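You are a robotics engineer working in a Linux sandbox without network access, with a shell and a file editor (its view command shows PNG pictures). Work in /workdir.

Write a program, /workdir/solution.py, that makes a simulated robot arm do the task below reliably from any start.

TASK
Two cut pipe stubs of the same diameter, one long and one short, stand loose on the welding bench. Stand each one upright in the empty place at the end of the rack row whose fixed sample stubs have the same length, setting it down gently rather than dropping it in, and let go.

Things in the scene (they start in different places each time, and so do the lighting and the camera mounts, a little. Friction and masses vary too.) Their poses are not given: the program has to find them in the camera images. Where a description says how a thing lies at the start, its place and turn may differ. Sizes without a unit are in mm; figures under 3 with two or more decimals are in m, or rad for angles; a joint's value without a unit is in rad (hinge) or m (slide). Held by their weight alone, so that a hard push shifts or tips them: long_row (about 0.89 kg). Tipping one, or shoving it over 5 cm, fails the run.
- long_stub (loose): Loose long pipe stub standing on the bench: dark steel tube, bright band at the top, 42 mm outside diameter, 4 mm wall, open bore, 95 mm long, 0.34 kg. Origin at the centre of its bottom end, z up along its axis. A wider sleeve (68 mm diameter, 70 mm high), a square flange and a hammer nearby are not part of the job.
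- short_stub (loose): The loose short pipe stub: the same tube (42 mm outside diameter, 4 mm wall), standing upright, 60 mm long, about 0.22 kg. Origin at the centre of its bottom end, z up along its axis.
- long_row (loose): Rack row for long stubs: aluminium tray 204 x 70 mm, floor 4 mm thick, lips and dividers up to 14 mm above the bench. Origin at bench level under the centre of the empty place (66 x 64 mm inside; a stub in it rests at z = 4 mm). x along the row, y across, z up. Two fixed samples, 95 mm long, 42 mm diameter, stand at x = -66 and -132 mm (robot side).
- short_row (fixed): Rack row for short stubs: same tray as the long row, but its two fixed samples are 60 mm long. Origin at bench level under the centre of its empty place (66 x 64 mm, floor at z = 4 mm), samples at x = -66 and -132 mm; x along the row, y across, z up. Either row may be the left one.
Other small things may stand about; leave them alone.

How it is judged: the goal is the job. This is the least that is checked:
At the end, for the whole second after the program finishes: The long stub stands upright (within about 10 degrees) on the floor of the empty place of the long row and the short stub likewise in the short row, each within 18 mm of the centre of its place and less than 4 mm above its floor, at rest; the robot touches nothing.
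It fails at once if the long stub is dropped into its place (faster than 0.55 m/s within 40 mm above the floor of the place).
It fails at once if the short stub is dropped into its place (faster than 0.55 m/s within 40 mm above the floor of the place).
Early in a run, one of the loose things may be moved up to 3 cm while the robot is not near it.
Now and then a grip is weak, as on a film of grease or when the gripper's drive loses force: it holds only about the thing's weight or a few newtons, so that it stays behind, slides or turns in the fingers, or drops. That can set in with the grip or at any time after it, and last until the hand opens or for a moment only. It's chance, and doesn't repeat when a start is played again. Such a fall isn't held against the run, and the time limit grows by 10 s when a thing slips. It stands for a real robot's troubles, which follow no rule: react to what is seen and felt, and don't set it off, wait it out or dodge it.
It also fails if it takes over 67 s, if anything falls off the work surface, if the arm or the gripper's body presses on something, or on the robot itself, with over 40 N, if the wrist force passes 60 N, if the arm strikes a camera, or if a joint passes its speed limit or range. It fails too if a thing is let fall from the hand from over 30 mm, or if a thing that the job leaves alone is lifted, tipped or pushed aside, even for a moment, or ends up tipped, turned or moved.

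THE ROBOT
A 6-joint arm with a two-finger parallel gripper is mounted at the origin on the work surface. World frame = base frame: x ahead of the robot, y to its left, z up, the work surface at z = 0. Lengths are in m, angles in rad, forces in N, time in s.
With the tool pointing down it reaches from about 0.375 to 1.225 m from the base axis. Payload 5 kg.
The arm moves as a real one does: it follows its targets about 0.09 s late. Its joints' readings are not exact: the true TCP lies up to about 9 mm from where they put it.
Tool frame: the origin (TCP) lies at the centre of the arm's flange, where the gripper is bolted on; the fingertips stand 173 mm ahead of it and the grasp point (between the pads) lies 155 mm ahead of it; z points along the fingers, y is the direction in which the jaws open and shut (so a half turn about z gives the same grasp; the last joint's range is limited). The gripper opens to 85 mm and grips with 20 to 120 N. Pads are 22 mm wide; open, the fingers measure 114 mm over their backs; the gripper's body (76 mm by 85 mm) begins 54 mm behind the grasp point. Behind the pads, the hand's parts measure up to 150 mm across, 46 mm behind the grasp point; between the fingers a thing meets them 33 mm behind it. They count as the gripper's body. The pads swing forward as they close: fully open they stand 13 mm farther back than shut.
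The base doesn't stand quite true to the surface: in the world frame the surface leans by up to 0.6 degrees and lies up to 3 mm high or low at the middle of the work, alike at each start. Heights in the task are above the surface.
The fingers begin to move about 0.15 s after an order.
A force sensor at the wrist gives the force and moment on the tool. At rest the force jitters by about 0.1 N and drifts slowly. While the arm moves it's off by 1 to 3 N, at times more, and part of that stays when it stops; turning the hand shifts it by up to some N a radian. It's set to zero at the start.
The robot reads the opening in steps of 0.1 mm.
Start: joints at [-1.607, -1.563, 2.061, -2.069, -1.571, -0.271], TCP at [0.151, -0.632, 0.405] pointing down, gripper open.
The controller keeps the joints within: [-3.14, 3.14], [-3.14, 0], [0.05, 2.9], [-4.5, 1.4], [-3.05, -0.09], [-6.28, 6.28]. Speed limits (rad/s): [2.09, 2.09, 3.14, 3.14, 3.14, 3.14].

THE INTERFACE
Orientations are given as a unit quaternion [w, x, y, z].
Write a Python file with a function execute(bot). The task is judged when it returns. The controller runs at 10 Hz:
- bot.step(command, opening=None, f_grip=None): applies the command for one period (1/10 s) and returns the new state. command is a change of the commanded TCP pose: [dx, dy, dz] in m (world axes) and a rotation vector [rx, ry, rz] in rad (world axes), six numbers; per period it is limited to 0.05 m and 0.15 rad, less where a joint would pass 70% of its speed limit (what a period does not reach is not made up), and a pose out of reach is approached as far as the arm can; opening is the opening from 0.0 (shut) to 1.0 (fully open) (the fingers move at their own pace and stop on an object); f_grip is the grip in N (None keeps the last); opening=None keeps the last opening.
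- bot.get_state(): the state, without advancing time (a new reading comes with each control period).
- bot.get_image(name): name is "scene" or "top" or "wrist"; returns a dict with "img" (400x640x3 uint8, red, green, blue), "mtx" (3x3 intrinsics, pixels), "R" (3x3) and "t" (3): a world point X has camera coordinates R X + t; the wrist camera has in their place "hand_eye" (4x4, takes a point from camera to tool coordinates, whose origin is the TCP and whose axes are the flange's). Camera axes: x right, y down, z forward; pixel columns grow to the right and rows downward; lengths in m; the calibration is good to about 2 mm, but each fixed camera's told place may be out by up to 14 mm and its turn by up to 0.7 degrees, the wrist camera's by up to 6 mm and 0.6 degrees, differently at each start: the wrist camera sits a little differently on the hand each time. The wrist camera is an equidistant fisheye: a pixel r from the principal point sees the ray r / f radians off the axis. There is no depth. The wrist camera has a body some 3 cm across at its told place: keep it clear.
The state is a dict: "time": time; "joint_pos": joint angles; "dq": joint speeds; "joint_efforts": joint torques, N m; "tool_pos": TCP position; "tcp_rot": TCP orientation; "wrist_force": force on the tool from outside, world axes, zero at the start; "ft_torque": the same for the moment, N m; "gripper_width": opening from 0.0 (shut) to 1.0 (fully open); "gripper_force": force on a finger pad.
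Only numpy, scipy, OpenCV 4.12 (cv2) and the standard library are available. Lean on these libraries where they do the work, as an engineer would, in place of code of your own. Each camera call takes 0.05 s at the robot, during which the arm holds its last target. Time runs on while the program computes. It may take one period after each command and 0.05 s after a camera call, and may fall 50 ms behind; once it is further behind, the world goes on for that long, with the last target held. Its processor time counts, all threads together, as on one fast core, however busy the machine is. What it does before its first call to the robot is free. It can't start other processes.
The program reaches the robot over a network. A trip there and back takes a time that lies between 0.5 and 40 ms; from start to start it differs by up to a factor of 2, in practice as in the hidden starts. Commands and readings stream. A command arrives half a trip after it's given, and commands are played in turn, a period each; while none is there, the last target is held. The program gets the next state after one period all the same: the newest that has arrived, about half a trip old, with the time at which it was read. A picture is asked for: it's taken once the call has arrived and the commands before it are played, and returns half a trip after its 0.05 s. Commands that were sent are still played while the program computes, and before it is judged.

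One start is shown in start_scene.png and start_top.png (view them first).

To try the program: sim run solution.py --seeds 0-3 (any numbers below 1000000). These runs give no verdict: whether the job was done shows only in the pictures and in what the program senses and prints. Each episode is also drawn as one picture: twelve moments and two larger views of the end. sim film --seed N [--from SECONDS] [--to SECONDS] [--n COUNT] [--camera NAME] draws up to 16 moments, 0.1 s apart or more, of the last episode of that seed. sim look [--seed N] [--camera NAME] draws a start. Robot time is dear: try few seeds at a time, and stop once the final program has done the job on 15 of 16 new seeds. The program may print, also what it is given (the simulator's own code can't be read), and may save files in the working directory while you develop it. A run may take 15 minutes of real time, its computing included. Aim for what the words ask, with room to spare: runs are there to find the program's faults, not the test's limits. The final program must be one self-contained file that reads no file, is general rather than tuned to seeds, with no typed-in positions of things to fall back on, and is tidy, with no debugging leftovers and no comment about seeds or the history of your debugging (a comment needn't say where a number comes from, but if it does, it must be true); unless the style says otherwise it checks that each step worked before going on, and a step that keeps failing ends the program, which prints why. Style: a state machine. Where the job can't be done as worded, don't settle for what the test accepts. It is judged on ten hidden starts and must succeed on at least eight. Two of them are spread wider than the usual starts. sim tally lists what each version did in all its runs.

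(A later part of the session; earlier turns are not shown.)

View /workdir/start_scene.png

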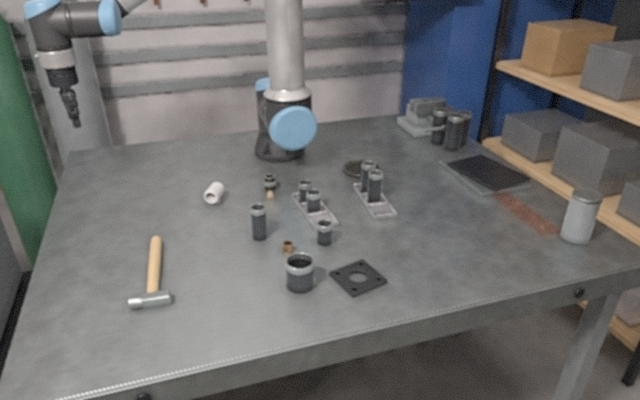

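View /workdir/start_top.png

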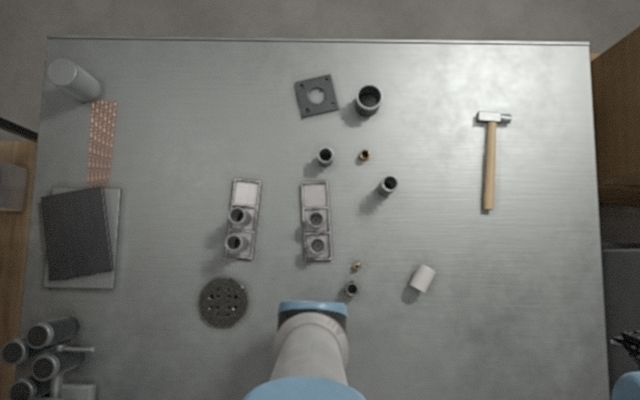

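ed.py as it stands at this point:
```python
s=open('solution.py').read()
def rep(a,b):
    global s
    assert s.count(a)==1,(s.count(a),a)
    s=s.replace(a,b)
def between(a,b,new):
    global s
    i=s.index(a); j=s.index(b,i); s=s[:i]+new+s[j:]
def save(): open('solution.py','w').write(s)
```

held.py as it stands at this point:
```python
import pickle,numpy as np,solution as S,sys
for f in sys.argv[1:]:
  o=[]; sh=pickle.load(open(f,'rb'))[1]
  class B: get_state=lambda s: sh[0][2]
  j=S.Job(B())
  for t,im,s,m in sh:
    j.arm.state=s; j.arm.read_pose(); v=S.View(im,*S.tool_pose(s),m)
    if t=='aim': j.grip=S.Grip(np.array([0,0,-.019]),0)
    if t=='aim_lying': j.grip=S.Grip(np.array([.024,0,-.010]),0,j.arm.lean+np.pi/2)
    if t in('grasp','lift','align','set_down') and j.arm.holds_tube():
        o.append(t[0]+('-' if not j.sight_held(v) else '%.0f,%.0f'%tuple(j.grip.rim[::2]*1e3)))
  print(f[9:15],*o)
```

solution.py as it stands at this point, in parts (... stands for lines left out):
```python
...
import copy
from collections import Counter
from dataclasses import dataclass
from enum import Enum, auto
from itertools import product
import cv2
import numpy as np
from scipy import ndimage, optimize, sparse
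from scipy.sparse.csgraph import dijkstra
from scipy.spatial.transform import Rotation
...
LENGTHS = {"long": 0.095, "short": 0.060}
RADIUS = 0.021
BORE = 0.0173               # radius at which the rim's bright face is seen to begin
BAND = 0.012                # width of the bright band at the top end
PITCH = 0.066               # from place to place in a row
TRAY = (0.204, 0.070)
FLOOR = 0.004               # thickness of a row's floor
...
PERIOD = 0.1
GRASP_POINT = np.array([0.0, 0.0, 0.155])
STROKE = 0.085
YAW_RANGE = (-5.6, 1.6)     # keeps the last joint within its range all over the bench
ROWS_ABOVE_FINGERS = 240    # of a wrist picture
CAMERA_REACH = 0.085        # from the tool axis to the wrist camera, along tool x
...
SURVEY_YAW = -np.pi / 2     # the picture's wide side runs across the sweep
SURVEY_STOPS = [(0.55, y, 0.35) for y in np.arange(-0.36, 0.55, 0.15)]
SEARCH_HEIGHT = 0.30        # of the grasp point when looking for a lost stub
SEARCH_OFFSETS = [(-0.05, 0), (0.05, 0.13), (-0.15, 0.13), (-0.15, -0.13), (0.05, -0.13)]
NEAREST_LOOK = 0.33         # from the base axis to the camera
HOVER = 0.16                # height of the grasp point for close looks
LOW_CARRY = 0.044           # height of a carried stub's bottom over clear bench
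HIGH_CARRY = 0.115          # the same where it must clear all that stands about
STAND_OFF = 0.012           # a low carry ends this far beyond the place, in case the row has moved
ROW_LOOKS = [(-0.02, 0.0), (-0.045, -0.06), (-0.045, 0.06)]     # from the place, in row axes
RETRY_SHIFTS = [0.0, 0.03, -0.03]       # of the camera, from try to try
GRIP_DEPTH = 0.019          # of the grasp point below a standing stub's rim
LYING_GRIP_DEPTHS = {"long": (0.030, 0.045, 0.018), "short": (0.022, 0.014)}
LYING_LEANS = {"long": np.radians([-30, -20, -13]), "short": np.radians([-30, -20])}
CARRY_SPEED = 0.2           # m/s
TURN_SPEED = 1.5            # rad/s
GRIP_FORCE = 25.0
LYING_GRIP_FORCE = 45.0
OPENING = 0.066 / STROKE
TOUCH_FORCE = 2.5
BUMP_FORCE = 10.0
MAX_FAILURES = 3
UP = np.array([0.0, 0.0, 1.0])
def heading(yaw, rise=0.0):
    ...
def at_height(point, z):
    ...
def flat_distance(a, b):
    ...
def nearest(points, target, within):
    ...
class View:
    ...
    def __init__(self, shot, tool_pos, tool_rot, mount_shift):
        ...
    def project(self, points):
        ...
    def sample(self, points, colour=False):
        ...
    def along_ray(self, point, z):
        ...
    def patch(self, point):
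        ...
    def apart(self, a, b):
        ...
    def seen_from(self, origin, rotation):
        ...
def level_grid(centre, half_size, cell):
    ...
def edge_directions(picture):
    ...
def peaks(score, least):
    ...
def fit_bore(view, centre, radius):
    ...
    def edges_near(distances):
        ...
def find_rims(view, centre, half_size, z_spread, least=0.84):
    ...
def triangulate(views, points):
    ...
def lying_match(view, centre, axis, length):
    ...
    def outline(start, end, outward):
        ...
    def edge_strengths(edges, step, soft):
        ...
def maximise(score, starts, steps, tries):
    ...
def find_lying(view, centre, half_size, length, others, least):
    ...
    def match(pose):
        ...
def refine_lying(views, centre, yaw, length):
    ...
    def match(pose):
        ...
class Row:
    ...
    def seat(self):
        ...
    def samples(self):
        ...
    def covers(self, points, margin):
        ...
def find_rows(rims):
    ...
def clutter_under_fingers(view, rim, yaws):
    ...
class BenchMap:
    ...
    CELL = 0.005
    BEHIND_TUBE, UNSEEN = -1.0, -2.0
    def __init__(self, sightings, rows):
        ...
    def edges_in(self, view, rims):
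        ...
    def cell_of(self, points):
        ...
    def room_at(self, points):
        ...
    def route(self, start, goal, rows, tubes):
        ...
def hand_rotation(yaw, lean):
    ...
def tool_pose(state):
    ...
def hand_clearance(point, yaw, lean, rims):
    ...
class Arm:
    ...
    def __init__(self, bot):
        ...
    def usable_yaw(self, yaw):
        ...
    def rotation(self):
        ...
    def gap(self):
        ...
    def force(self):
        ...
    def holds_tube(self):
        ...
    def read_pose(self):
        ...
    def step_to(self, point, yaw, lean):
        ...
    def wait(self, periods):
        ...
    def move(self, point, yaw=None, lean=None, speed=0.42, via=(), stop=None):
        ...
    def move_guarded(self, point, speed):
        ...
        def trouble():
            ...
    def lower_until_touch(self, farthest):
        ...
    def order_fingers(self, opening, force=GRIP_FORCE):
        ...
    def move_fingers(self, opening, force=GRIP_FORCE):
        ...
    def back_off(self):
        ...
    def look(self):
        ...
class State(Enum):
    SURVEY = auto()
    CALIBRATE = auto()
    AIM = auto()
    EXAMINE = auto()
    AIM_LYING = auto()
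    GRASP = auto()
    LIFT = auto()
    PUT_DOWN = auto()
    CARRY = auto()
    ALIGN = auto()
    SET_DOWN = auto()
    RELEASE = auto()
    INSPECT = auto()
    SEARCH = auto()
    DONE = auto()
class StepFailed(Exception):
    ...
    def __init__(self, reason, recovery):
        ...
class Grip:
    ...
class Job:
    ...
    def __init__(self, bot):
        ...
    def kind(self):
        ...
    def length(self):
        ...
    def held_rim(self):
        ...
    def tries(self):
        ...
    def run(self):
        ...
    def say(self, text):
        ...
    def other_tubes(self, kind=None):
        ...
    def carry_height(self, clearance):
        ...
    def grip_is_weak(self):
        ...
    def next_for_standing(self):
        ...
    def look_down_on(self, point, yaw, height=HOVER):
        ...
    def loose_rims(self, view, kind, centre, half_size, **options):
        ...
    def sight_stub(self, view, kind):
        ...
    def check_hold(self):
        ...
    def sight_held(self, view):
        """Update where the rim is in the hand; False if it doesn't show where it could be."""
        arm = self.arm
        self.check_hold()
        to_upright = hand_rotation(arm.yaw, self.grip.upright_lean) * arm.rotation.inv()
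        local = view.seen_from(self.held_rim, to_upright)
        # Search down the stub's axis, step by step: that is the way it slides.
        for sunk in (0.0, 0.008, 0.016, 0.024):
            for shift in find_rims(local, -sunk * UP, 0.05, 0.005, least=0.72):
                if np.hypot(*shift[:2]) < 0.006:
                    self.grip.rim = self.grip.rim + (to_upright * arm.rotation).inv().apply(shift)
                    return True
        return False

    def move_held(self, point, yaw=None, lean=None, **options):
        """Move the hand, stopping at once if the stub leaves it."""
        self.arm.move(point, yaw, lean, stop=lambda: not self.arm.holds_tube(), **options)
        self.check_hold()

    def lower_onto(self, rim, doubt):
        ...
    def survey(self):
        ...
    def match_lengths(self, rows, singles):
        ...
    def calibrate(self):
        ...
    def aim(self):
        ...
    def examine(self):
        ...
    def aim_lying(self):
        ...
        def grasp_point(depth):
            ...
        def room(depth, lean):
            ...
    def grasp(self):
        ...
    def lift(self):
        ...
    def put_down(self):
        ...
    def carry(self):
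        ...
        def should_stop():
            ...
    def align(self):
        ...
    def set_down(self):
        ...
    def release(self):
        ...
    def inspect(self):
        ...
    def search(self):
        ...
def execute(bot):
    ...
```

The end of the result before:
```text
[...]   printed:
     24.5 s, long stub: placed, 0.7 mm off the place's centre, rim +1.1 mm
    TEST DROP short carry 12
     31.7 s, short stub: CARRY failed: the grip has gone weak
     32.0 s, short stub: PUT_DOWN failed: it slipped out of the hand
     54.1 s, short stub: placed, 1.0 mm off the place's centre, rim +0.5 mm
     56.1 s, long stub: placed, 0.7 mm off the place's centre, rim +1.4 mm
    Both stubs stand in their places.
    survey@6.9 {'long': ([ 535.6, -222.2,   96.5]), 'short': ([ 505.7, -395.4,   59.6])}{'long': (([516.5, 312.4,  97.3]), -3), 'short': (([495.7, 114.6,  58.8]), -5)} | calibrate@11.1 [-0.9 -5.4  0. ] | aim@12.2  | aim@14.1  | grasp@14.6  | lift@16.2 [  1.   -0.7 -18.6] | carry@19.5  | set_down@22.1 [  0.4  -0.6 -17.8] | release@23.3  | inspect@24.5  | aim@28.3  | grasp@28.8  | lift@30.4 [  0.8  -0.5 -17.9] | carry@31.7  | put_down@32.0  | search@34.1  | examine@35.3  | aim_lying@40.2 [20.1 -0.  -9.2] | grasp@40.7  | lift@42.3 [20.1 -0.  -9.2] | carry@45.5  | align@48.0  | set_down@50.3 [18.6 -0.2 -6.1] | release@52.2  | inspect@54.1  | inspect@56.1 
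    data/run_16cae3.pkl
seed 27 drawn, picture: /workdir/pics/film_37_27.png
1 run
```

```bash
cd /workdir; python3 - <<'E'
from ed import *
between("        # Search down the stub's axis","    def move_held",'''        # Search down the stub's axis, step by step: that is the way it slides.
        shifts = [rim for sunk in (0.0, 0.008, 0.016, 0.024)
                  for rim in find_rims(local, -sunk * UP, 0.04, 0.005, least=0.72)]
        shift = nearest(shifts, np.zeros(3), 0.006)
        if shift is not None:
            self.grip.rim = self.grip.rim + (to_upright * arm.rotation).inv().apply(shift)
        return shift is not None

''')
save()
E
python3 held.py data/run_* | cut -c1-190
```

```text
09ec08 g0,-17 l0,-17 l0,-17 a0,-17 s0,-17 g1,-18 l1,-18 l1,-18 a1,-18 s1,-18
0aa40d g0,-18 l0,-18 l0,-18 a-1,-17 s-0,-18 g-1,-16 l-1,-16 l-1,-16 a-1,-16 s-1,-16
16cae3 l1,-19 l1,-19 l1,-19 s1,-18 l1,-18 l1,-18 l1,-18 l- l- l19,-5 a18,-4 s19,-6
21295a l0,-16 l0,-17 l0,-17 l-1,-16 l-1,-16 l-1,-16 s-1,-16 a-2,-16 a-2,-16 s-1,-16 l-0,-17 l-0,-17 l-0,-17 s-2,-15
214537 g1,-19 l1,-19 l0,-19 a1,-19 s1,-19 g2,-20 l2,-20 l2,-20 a0,-18 s-0,-18
24695b g-1,-14 l-1,-14 l-1,-14 a-1,-14 s-1,-14 g0,-18 l-0,-17 l0,-17 g20,-10 l20,-10 l20,-10 a19,-10 s22,-15
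2495ef g2,-19 l2,-19 l2,-20 a2,-19 a2,-19 a2,-19
280f71 g2,-19 l2,-19 l2,-19 a0,-17 s0,-17 g2,-18 l2,-18 l2,-19 a1,-16 s1,-16
2ef838 l-0,-16 l-0,-16 l-1,-16 a-1,-15 s-1,-15 l1,-17 l1,-17 l1,-17 l- l-
331523 g4,-19 g32,-11 l32,-11 l32,-11 a31,-11 s33,-15 g4,-21 l4,-21 l4,-21 a1,-19 s1,-19
348b49 l1,-18 l2,-18 l1,-18 l1,-7 l1,-17 l1,-18 l1,-18 a1,-19 s1,-19 l1,-16 l2,-16 l2,-17 a0,-16 s0,-16
46e8c2 l0,-17 l0,-17 l0,-17 s-0,-16 l0,-16 l0,-16 l0,-16 s-1,-14
477871 l1,-19 l1,-19 l1,-20 s1,-19 l0,-18 l0,-18 l0,-18 s0,-18
4b6694 g3,-18 l3,-19 l3,-19 a1,-16 s1,-16 g3,-19 l3,-19 l3,-19 g- l20,-11 l20,-11 a- s21,-13
57bb1b l3,-19 l2,-19 l3,-19 s-0,-16 l-1,-16 l-1,-16 l-1,-16
5c543c g0,-18 l2,-6 g0,-18 l0,-18 l0,-18 a0,-18 s0,-18 g1,-19 l1,-19 l1,-19 a0,-18 s0,-18
60bbcf l1,-19 l1,-19 l1,-19 s1,-18 l1,-18 l1,-18 l1,-18 l- l- l26,-15 a24,-12 s19,-7
68252d l1,-19 l1,-19 l1,-19
73bb74 l-0,-19 l-0,-19 l-0,-19 s-0,-18 l0,-17 l0,-17 l1,-17 s1,-17
7c3283 l1,-17 l1,-17 l1,-17 s-1,-14 l1,-17 l1,-17 l1,-17 s-0,-15
86ea6d l1,-19 l-0,-7 l1,-19 l2,-19 l1,-19 a0,-18 s0,-18 l2,-19 l2,-19 l2,-19 l- l21,-4 l- l24,-12 l- a- s-
9d677a g2,-20 l2,-20 l2,-20 g28,-14 l29,-14 l28,-14 a29,-15 a29,-15 s28,-13 g2,-19 l2,-19 l2,-19 a2,-19 s2,-19
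a32351 l3,-19 l3,-19 l3,-19 a2,-17 s2,-17 l2,-19 l2,-19 l2,-19 s1,-18
a72aca g0,-20 g1,-21
b22bca g2,-3 l2,-3 l2,-3
cbe4b8
cdab91
d3ccd2
e04fd9 g-0,-17 l-0,-17 l-1,-16 a1,-18 s1,-18 g4,-20 l4,-20 l4,-20 a1,-18 s1,-18
eaa82a l-1,-16 l-1,-15 l-1,-15 a-1,-16 s-0,-16 l0,-16 l0,-4 l5,-22 l5,-22 l5,-22 a5,-22
ee1734 l2,-18 l2,-18 l2,-18 a-1,-10 s-1,-10 l1,-19 l2,-19 l1,-19 l26,-12 l26,-13 l26,-12 a26,-12 s26,-13
f2d03d l1,-17 l1,-17 l1,-18 s2,-18 l1,-18 l1,-18 l1,-18 s1,-18
```

```bash
cd /workdir; md5sum solution.py; sim run solution.py --seeds 100-107
```

```text
e0ffc65f5e914489a215074801e8bed5  solution.py
seed 100: ran (37.29 s, 0.42 s of it while the program computed)
  peaks (forces smoothed over 0.04 s; joint_speed as a share of its limit): {'wrist_N': 13.25, 'joint_speed': 0.44}
  printed:
     23.7 s, short stub: placed, 0.3 mm off the place's centre, rim +1.3 mm
     36.0 s, long stub: placed, 1.2 mm off the place's centre, rim +1.0 mm
    Both stubs stand in their places.
seed 101: ran (38.73 s, 0.52 s of it while the program computed)
  peaks (forces smoothed over 0.04 s; joint_speed as a share of its limit): {'wrist_N': 13.33, 'joint_speed': 0.46}
  printed:
     24.3 s, long stub: placed, 1.8 mm off the place's centre, rim +0.9 mm
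     37.4 s, short stub: placed, 0.8 mm off the place's centre, rim -0.1 mm
    Both stubs stand in their places.
seed 102: ran (36.26 s, 0.42 s of it while the program computed)
  peaks (forces smoothed over 0.04 s; joint_speed as a share of its limit): {'wrist_N': 23.92, 'joint_speed': 0.46}
  printed:
     21.2 s, long stub: placed, 0.4 mm off the place's centre, rim +1.2 mm
     35.0 s, short stub: placed, 0.5 mm off the place's centre, rim +1.3 mm
    Both stubs stand in their places.
seed 103: ran (38.31 s, 0.55 s of it while the program computed)
  peaks (forces smoothed over 0.04 s; joint_speed as a share of its limit): {'wrist_N': 24.83, 'joint_speed': 0.44}
  printed:
     23.6 s, long stub: placed, 2.9 mm off the place's centre, rim +0.6 mm
     37.0 s, short stub: placed, 2.9 mm off the place's centre, rim +1.0 mm
    Both stubs stand in their places.
seed 104: ran (43.29 s, 0.37 s of it while the program computed)
  peaks (forces smoothed over 0.04 s; joint_speed as a share of its limit): {'wrist_N': 14.54, 'joint_speed': 0.47}
  printed:
     24.7 s, short stub: placed, 0.4 mm off the place's centre, rim -0.0 mm
     29.1 s, long stub: LIFT failed: the grip doesn't hold
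     42.0 s, long stub: placed, 0.3 mm off the place's centre, rim +0.1 mm
    Both stubs stand in their places.
seed 105: ran (37.1 s, 0.45 s of it while the program computed)
  peaks (forces smoothed over 0.04 s; joint_speed as a share of its limit): {'wrist_N': 12.22, 'joint_speed': 0.51}
  printed:
     22.6 s, short stub: placed, 0.8 mm off the place's centre, rim +0.5 mm
     35.8 s, long stub: placed, 0.3 mm off the place's centre, rim +0.7 mm
    Both stubs stand in their places.
seed 106: ran (44.81 s, 0.49 s of it while the program computed)
  peaks (forces smoothed over 0.04 s; joint_speed as a share of its limit): {'wrist_N': 15.5, 'joint_speed': 0.47}
  printed:
     24.6 s, long stub: placed, 2.4 mm off the place's centre, rim +1.1 mm
     29.7 s, short stub: LIFT failed: the grip doesn't hold
     43.5 s, short stub: placed, 0.3 mm off the place's centre, rim +1.0 mm
    Both stubs stand in their places.
seed 107: ran (36.74 s, 0.41 s of it while the program computed)
  peaks (forces smoothed over 0.04 s; joint_speed as a share of its limit): {'wrist_N': 19.65, 'joint_speed': 0.43}
  printed:
     24.0 s, short stub: placed, 0.8 mm off the place's centre, rim +0.8 mm
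     35.4 s, long stub: placed, 0.6 mm off the place's centre, rim +1.0 mm
    Both stubs stand in their places.
seed 100 drawn, picture: /workdir/pics/film_45_100.png
seed 101 drawn, picture: /workdir/pics/film_45_101.png
seed 102 drawn, picture: /workdir/pics/film_45_102.png
seed 103 drawn, picture: /workdir/pics/film_45_103.png
seed 104 drawn, picture: /workdir/pics/film_45_104.png
seed 105 drawn, picture: /workdir/pics/film_45_105.png
seed 106 drawn, picture: /workdir/pics/film_45_106.png
seed 107 drawn, picture: /workdir/pics/film_45_107.png
8 run
```

```bash
cd /workdir; sim run solution.py --seeds 108-115; python3 - <<'E'
import cv2,glob,numpy as np
for k,a in enumerate((100,108)):
    I=[]
    for s in range(a,a+8):
        i=cv2.imread(glob.glob(f'pics/film_*_{s}.png')[0])[675:].copy(); cv2.putText(i,str(s),(10,50),0,1,(0,255,255),2); I.append(cv2.resize(i,None,fx=.8,fy=.8,interpolation=cv2.INTER_AREA))
    cv2.imwrite(f'm{k}.png',np.vstack([np.hstack(I[i:i+2]) for i in range(0,8,2)]))
E
```

View /workdir/m0.png

View /workdir/m1.png

```text
seed 108: ran (35.38 s, 0.61 s of it while the program computed)
  peaks (forces smoothed over 0.04 s; joint_speed as a share of its limit): {'wrist_N': 19.52, 'joint_speed': 0.44}
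  printed:
     23.2 s, short stub: placed, 1.9 mm off the place's centre, rim +0.4 mm
     34.1 s, long stub: placed, 2.8 mm off the place's centre, rim +0.5 mm
    Both stubs stand in their places.
seed 109: ran (40.74 s, 0.74 s of it while the program computed)
  peaks (forces smoothed over 0.04 s; joint_speed as a share of its limit): {'wrist_N': 25.2, 'joint_speed': 0.52}
  printed:
     22.9 s, long stub: placed, 1.1 mm off the place's centre, rim +0.3 mm
     39.4 s, short stub: placed, 0.3 mm off the place's centre, rim -0.6 mm
    Both stubs stand in their places.
seed 110: ran (41.86 s, 0.55 s of it while the program computed)
  peaks (forces smoothed over 0.04 s; joint_speed as a share of its limit): {'wrist_N': 11.88, 'joint_speed': 0.45}
  printed:
     25.0 s, long stub: placed, 0.8 mm off the place's centre, rim +0.7 mm
     40.5 s, short stub: placed, 1.4 mm off the place's centre, rim +0.3 mm
    Both stubs stand in their places.
seed 111: ran (37.88 s, 0.4 s of it while the program computed)
  peaks (forces smoothed over 0.04 s; joint_speed as a share of its limit): {'wrist_N': 18.27, 'joint_speed': 0.48}
  printed:
     23.0 s, short stub: placed, 0.8 mm off the place's centre, rim +0.4 mm
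     36.6 s, long stub: placed, 1.3 mm off the place's centre, rim -0.2 mm
    Both stubs stand in their places.
seed 112: ran (38.36 s, 0.44 s of it while the program computed)
  peaks (forces smoothed over 0.04 s; joint_speed as a share of its limit): {'wrist_N': 13.77, 'joint_speed': 0.51}
  printed:
     21.6 s, long stub: placed, 0.3 mm off the place's centre, rim +0.2 mm
     37.0 s, short stub: placed, 1.1 mm off the place's centre, rim +0.8 mm
    Both stubs stand in their places.
seed 113: ran (37.26 s, 0.56 s of it while the program computed)
  peaks (forces smoothed over 0.04 s; joint_speed as a share of its limit): {'wrist_N': 18.37, 'joint_speed': 0.46}
  printed:
     22.7 s, long stub: placed, 0.9 mm off the place's centre, rim +0.2 mm
     36.0 s, short stub: placed, 1.4 mm off the place's centre, rim +0.2 mm
    Both stubs stand in their places.
seed 114: ran (40.25 s, 0.42 s of it while the program computed)
  peaks (forces smoothed over 0.04 s; joint_speed as a share of its limit): {'wrist_N': 19.62, 'joint_speed': 0.5}
  printed:
     25.9 s, long stub: placed, 1.5 mm off the place's centre, rim +0.6 mm
     38.9 s, short stub: placed, 0.2 mm off the place's centre, rim +0.5 mm
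    Both stubs stand in their places.
seed 115: ran (40.85 s, 0.74 s of it while the program computed)
  peaks (forces smoothed over 0.04 s; joint_speed as a share of its limit): {'wrist_N': 19.95, 'joint_speed': 0.47}
  printed:
     26.0 s, long stub: placed, 1.3 mm off the place's centre, rim -0.1 mm
     39.5 s, short stub: placed, 2.2 mm off the place's centre, rim -0.1 mm
    Both stubs stand in their places.
seed 108 drawn, picture: /workdir/pics/film_53_108.png
seed 109 drawn, picture: /workdir/pics/film_53_109.png
seed 110 drawn, picture: /workdir/pics/film_53_110.png
seed 111 drawn, picture: /workdir/pics/film_53_111.png
seed 112 drawn, picture: /workdir/pics/film_53_112.png
seed 113 drawn, picture: /workdir/pics/film_53_113.png
seed 114 drawn, picture: /workdir/pics/film_53_114.png
seed 115 drawn, picture: /workdir/pics/film_53_115.png
8 run
```

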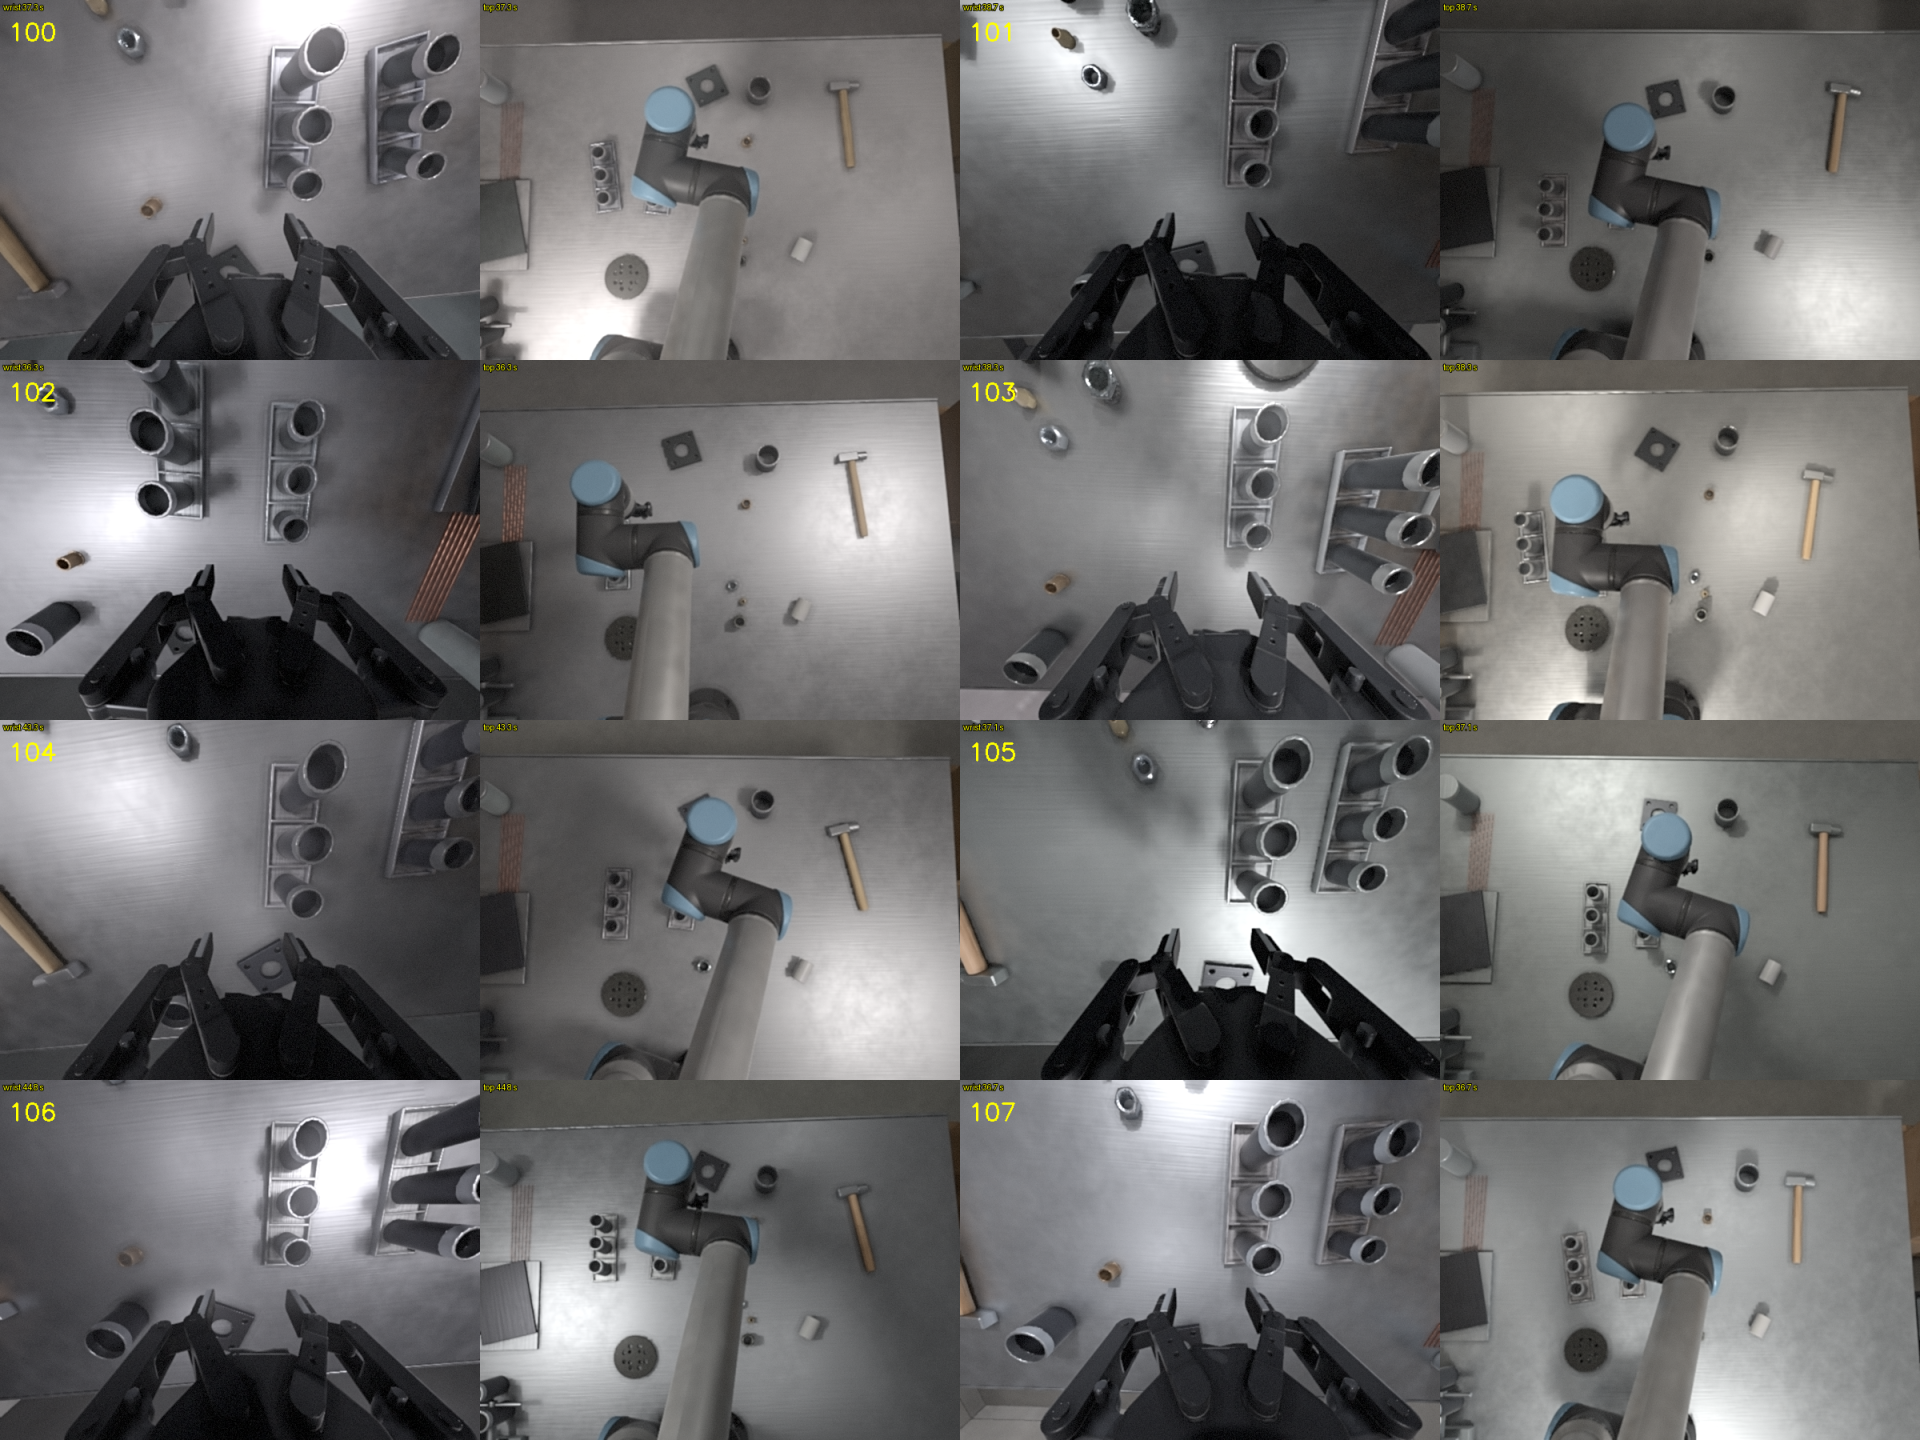

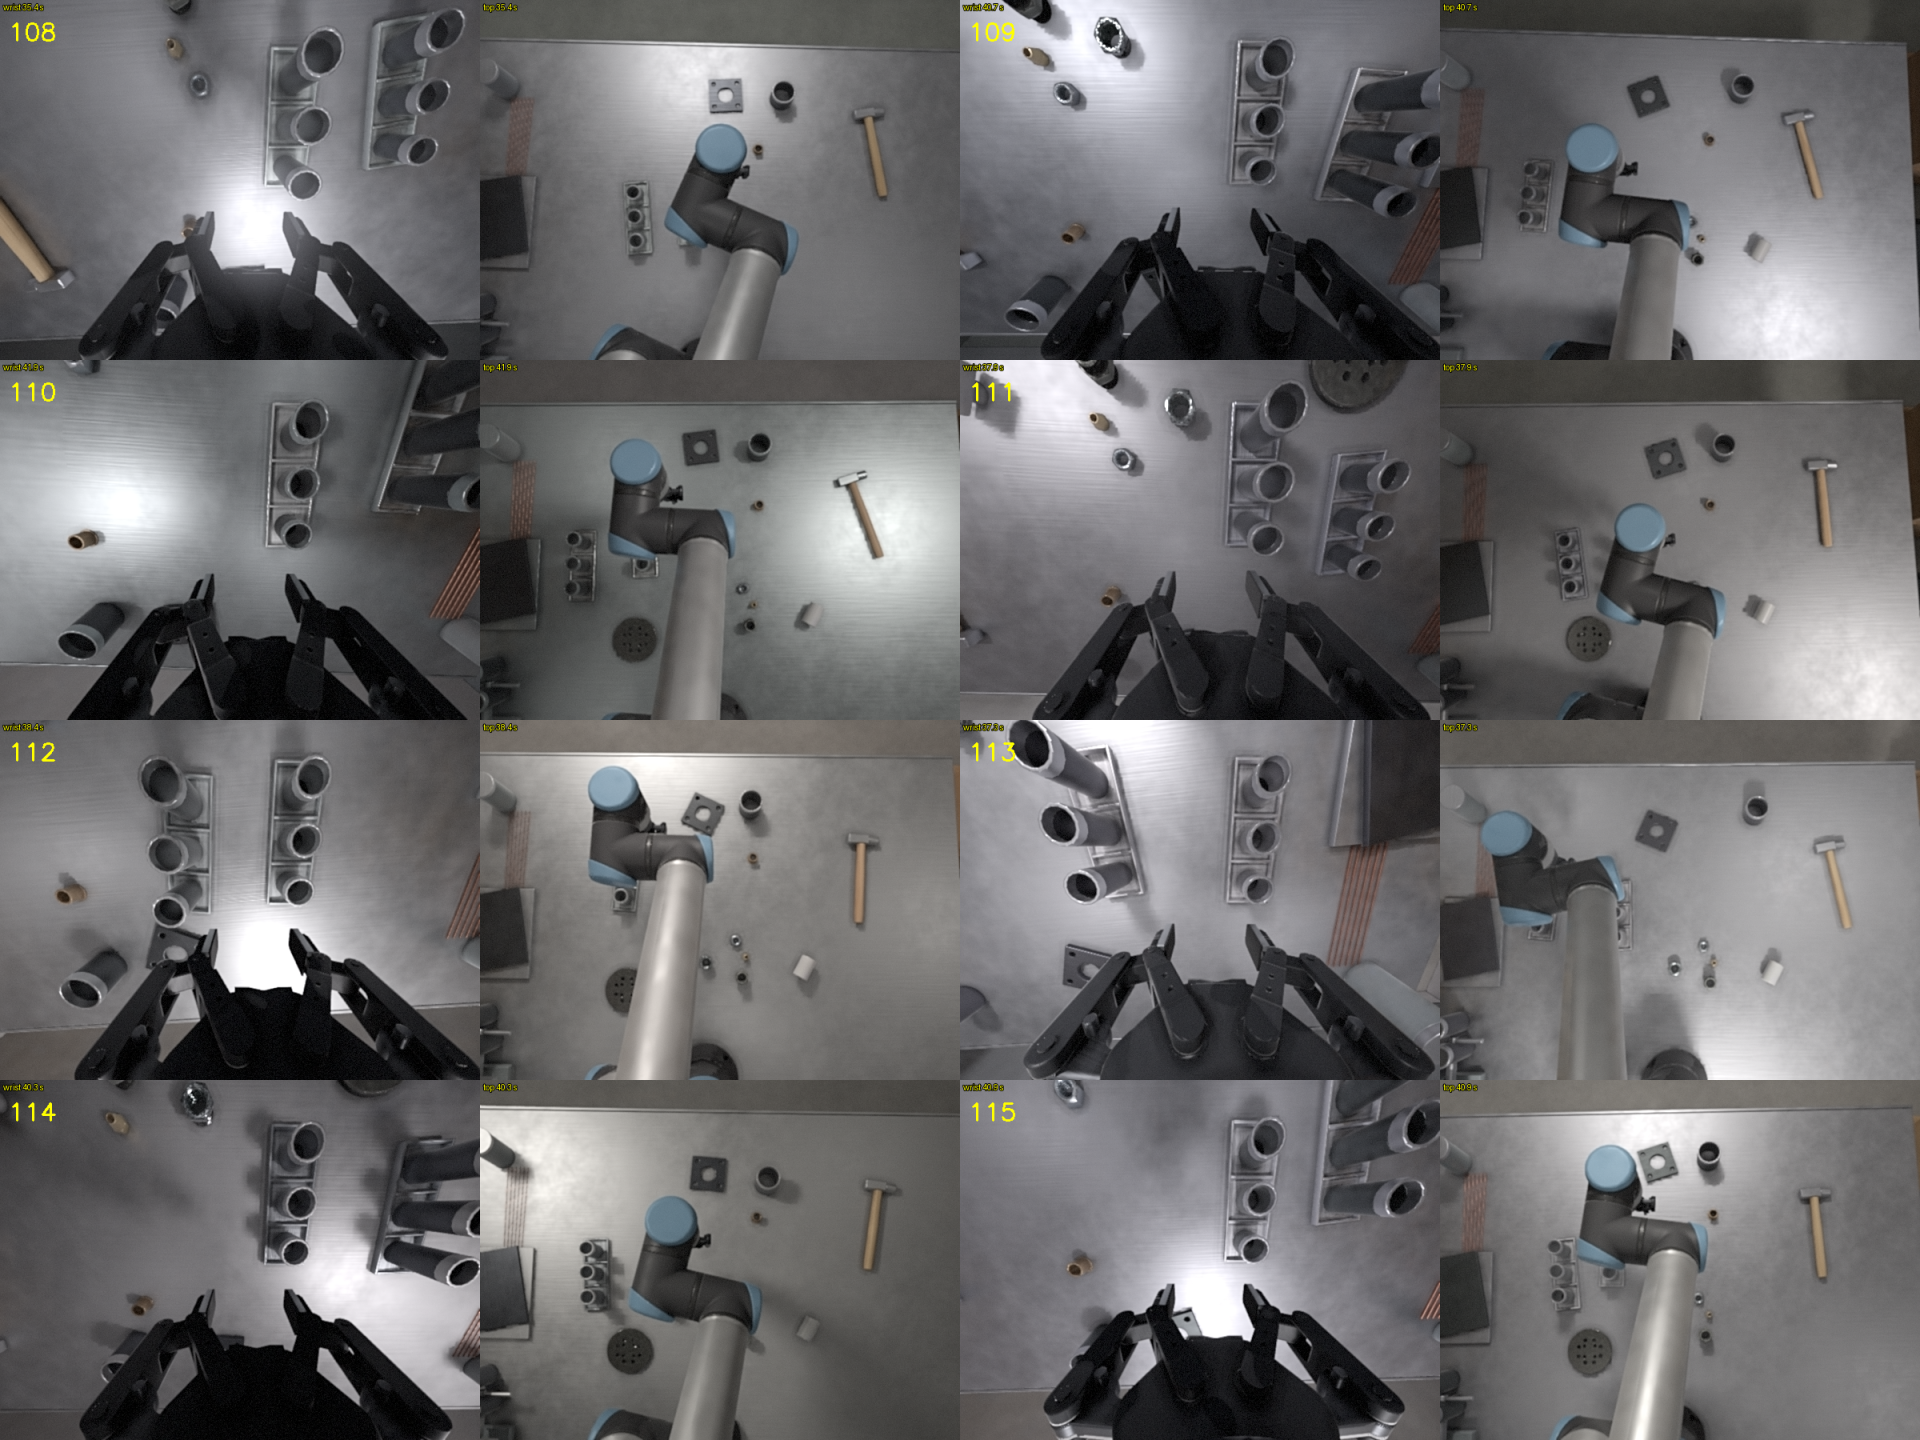

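```bash
cd /workdir; mkdir -p dev; for f in *.py m*.png; do [ $f = solution.py ] || mv $f dev/; done; mv data dev/; rm -rf __pycache__; md5sum solution.py; grep -niE "seed|pickle|open\(|debug|TODO:" solution.py; wc -l solution.py; sim tally; ls
```

```text
e0ffc65f5e914489a215074801e8bed5  solution.py
1031 solution.py
versions 1-8: 17 runs
version 9, dev.py: 4 runs, on seeds 7,13-15; peak wrist force 22 N, highest fall 78 mm, largest shift of a thing to be left alone 0 mm
version 10, dev.py: 1 runs, on seeds 14; peak wrist force 5 N, highest fall 90 mm, largest shift of a thing to be left alone 0 mm
version 11, dev.py: 1 runs, on seeds 16; peak wrist force 18 N, highest fall 71 mm, largest shift of a thing to be left alone 0 mm
version 12, dev.py: 1 runs, on seeds 17; peak wrist force 18 N, highest fall 82 mm, largest shift of a thing to be left alone 0 mm
version 13, dev.py: 2 runs, on seeds 18-19; peak wrist force 19 N, highest fall 86 mm, largest shift of a thing to be left alone 1 mm
version 14, dev.py: 4 runs, on seeds 20-23; peak wrist force 20 N, highest fall 0 mm, largest shift of a thing to be left alone 0 mm
version 15, dev.py: 1 runs, on seeds 24; peak wrist force 20 N, highest fall 0 mm, largest shift of a thing to be left alone 0 mm
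version 16, dev.py: 2 runs, on seeds 25-26; peak wrist force 42 N, highest fall 34 mm, largest shift of a thing to be left alone 31 mm
version 17, dev.py: 1 runs, on seeds 27; peak wrist force 40 N, highest fall 24 mm, largest shift of a thing to be left alone 0 mm
version 18, dev.py: 2 runs, on seeds 28-29; peak wrist force 15 N, highest fall 0 mm, largest shift of a thing to be left alone 0 mm
version 19, dev.py: 1 runs, on seeds 27; peak wrist force 27 N, highest fall 24 mm, largest shift of a thing to be left alone 0 mm
version 20, solution.py as it stands: 16 runs, on seeds 100-115; peak wrist force 25 N, highest fall 0 mm, largest shift of a thing to be left alone 0 mm
dev
pics
solution.py
start_scene.png
start_top.png
```

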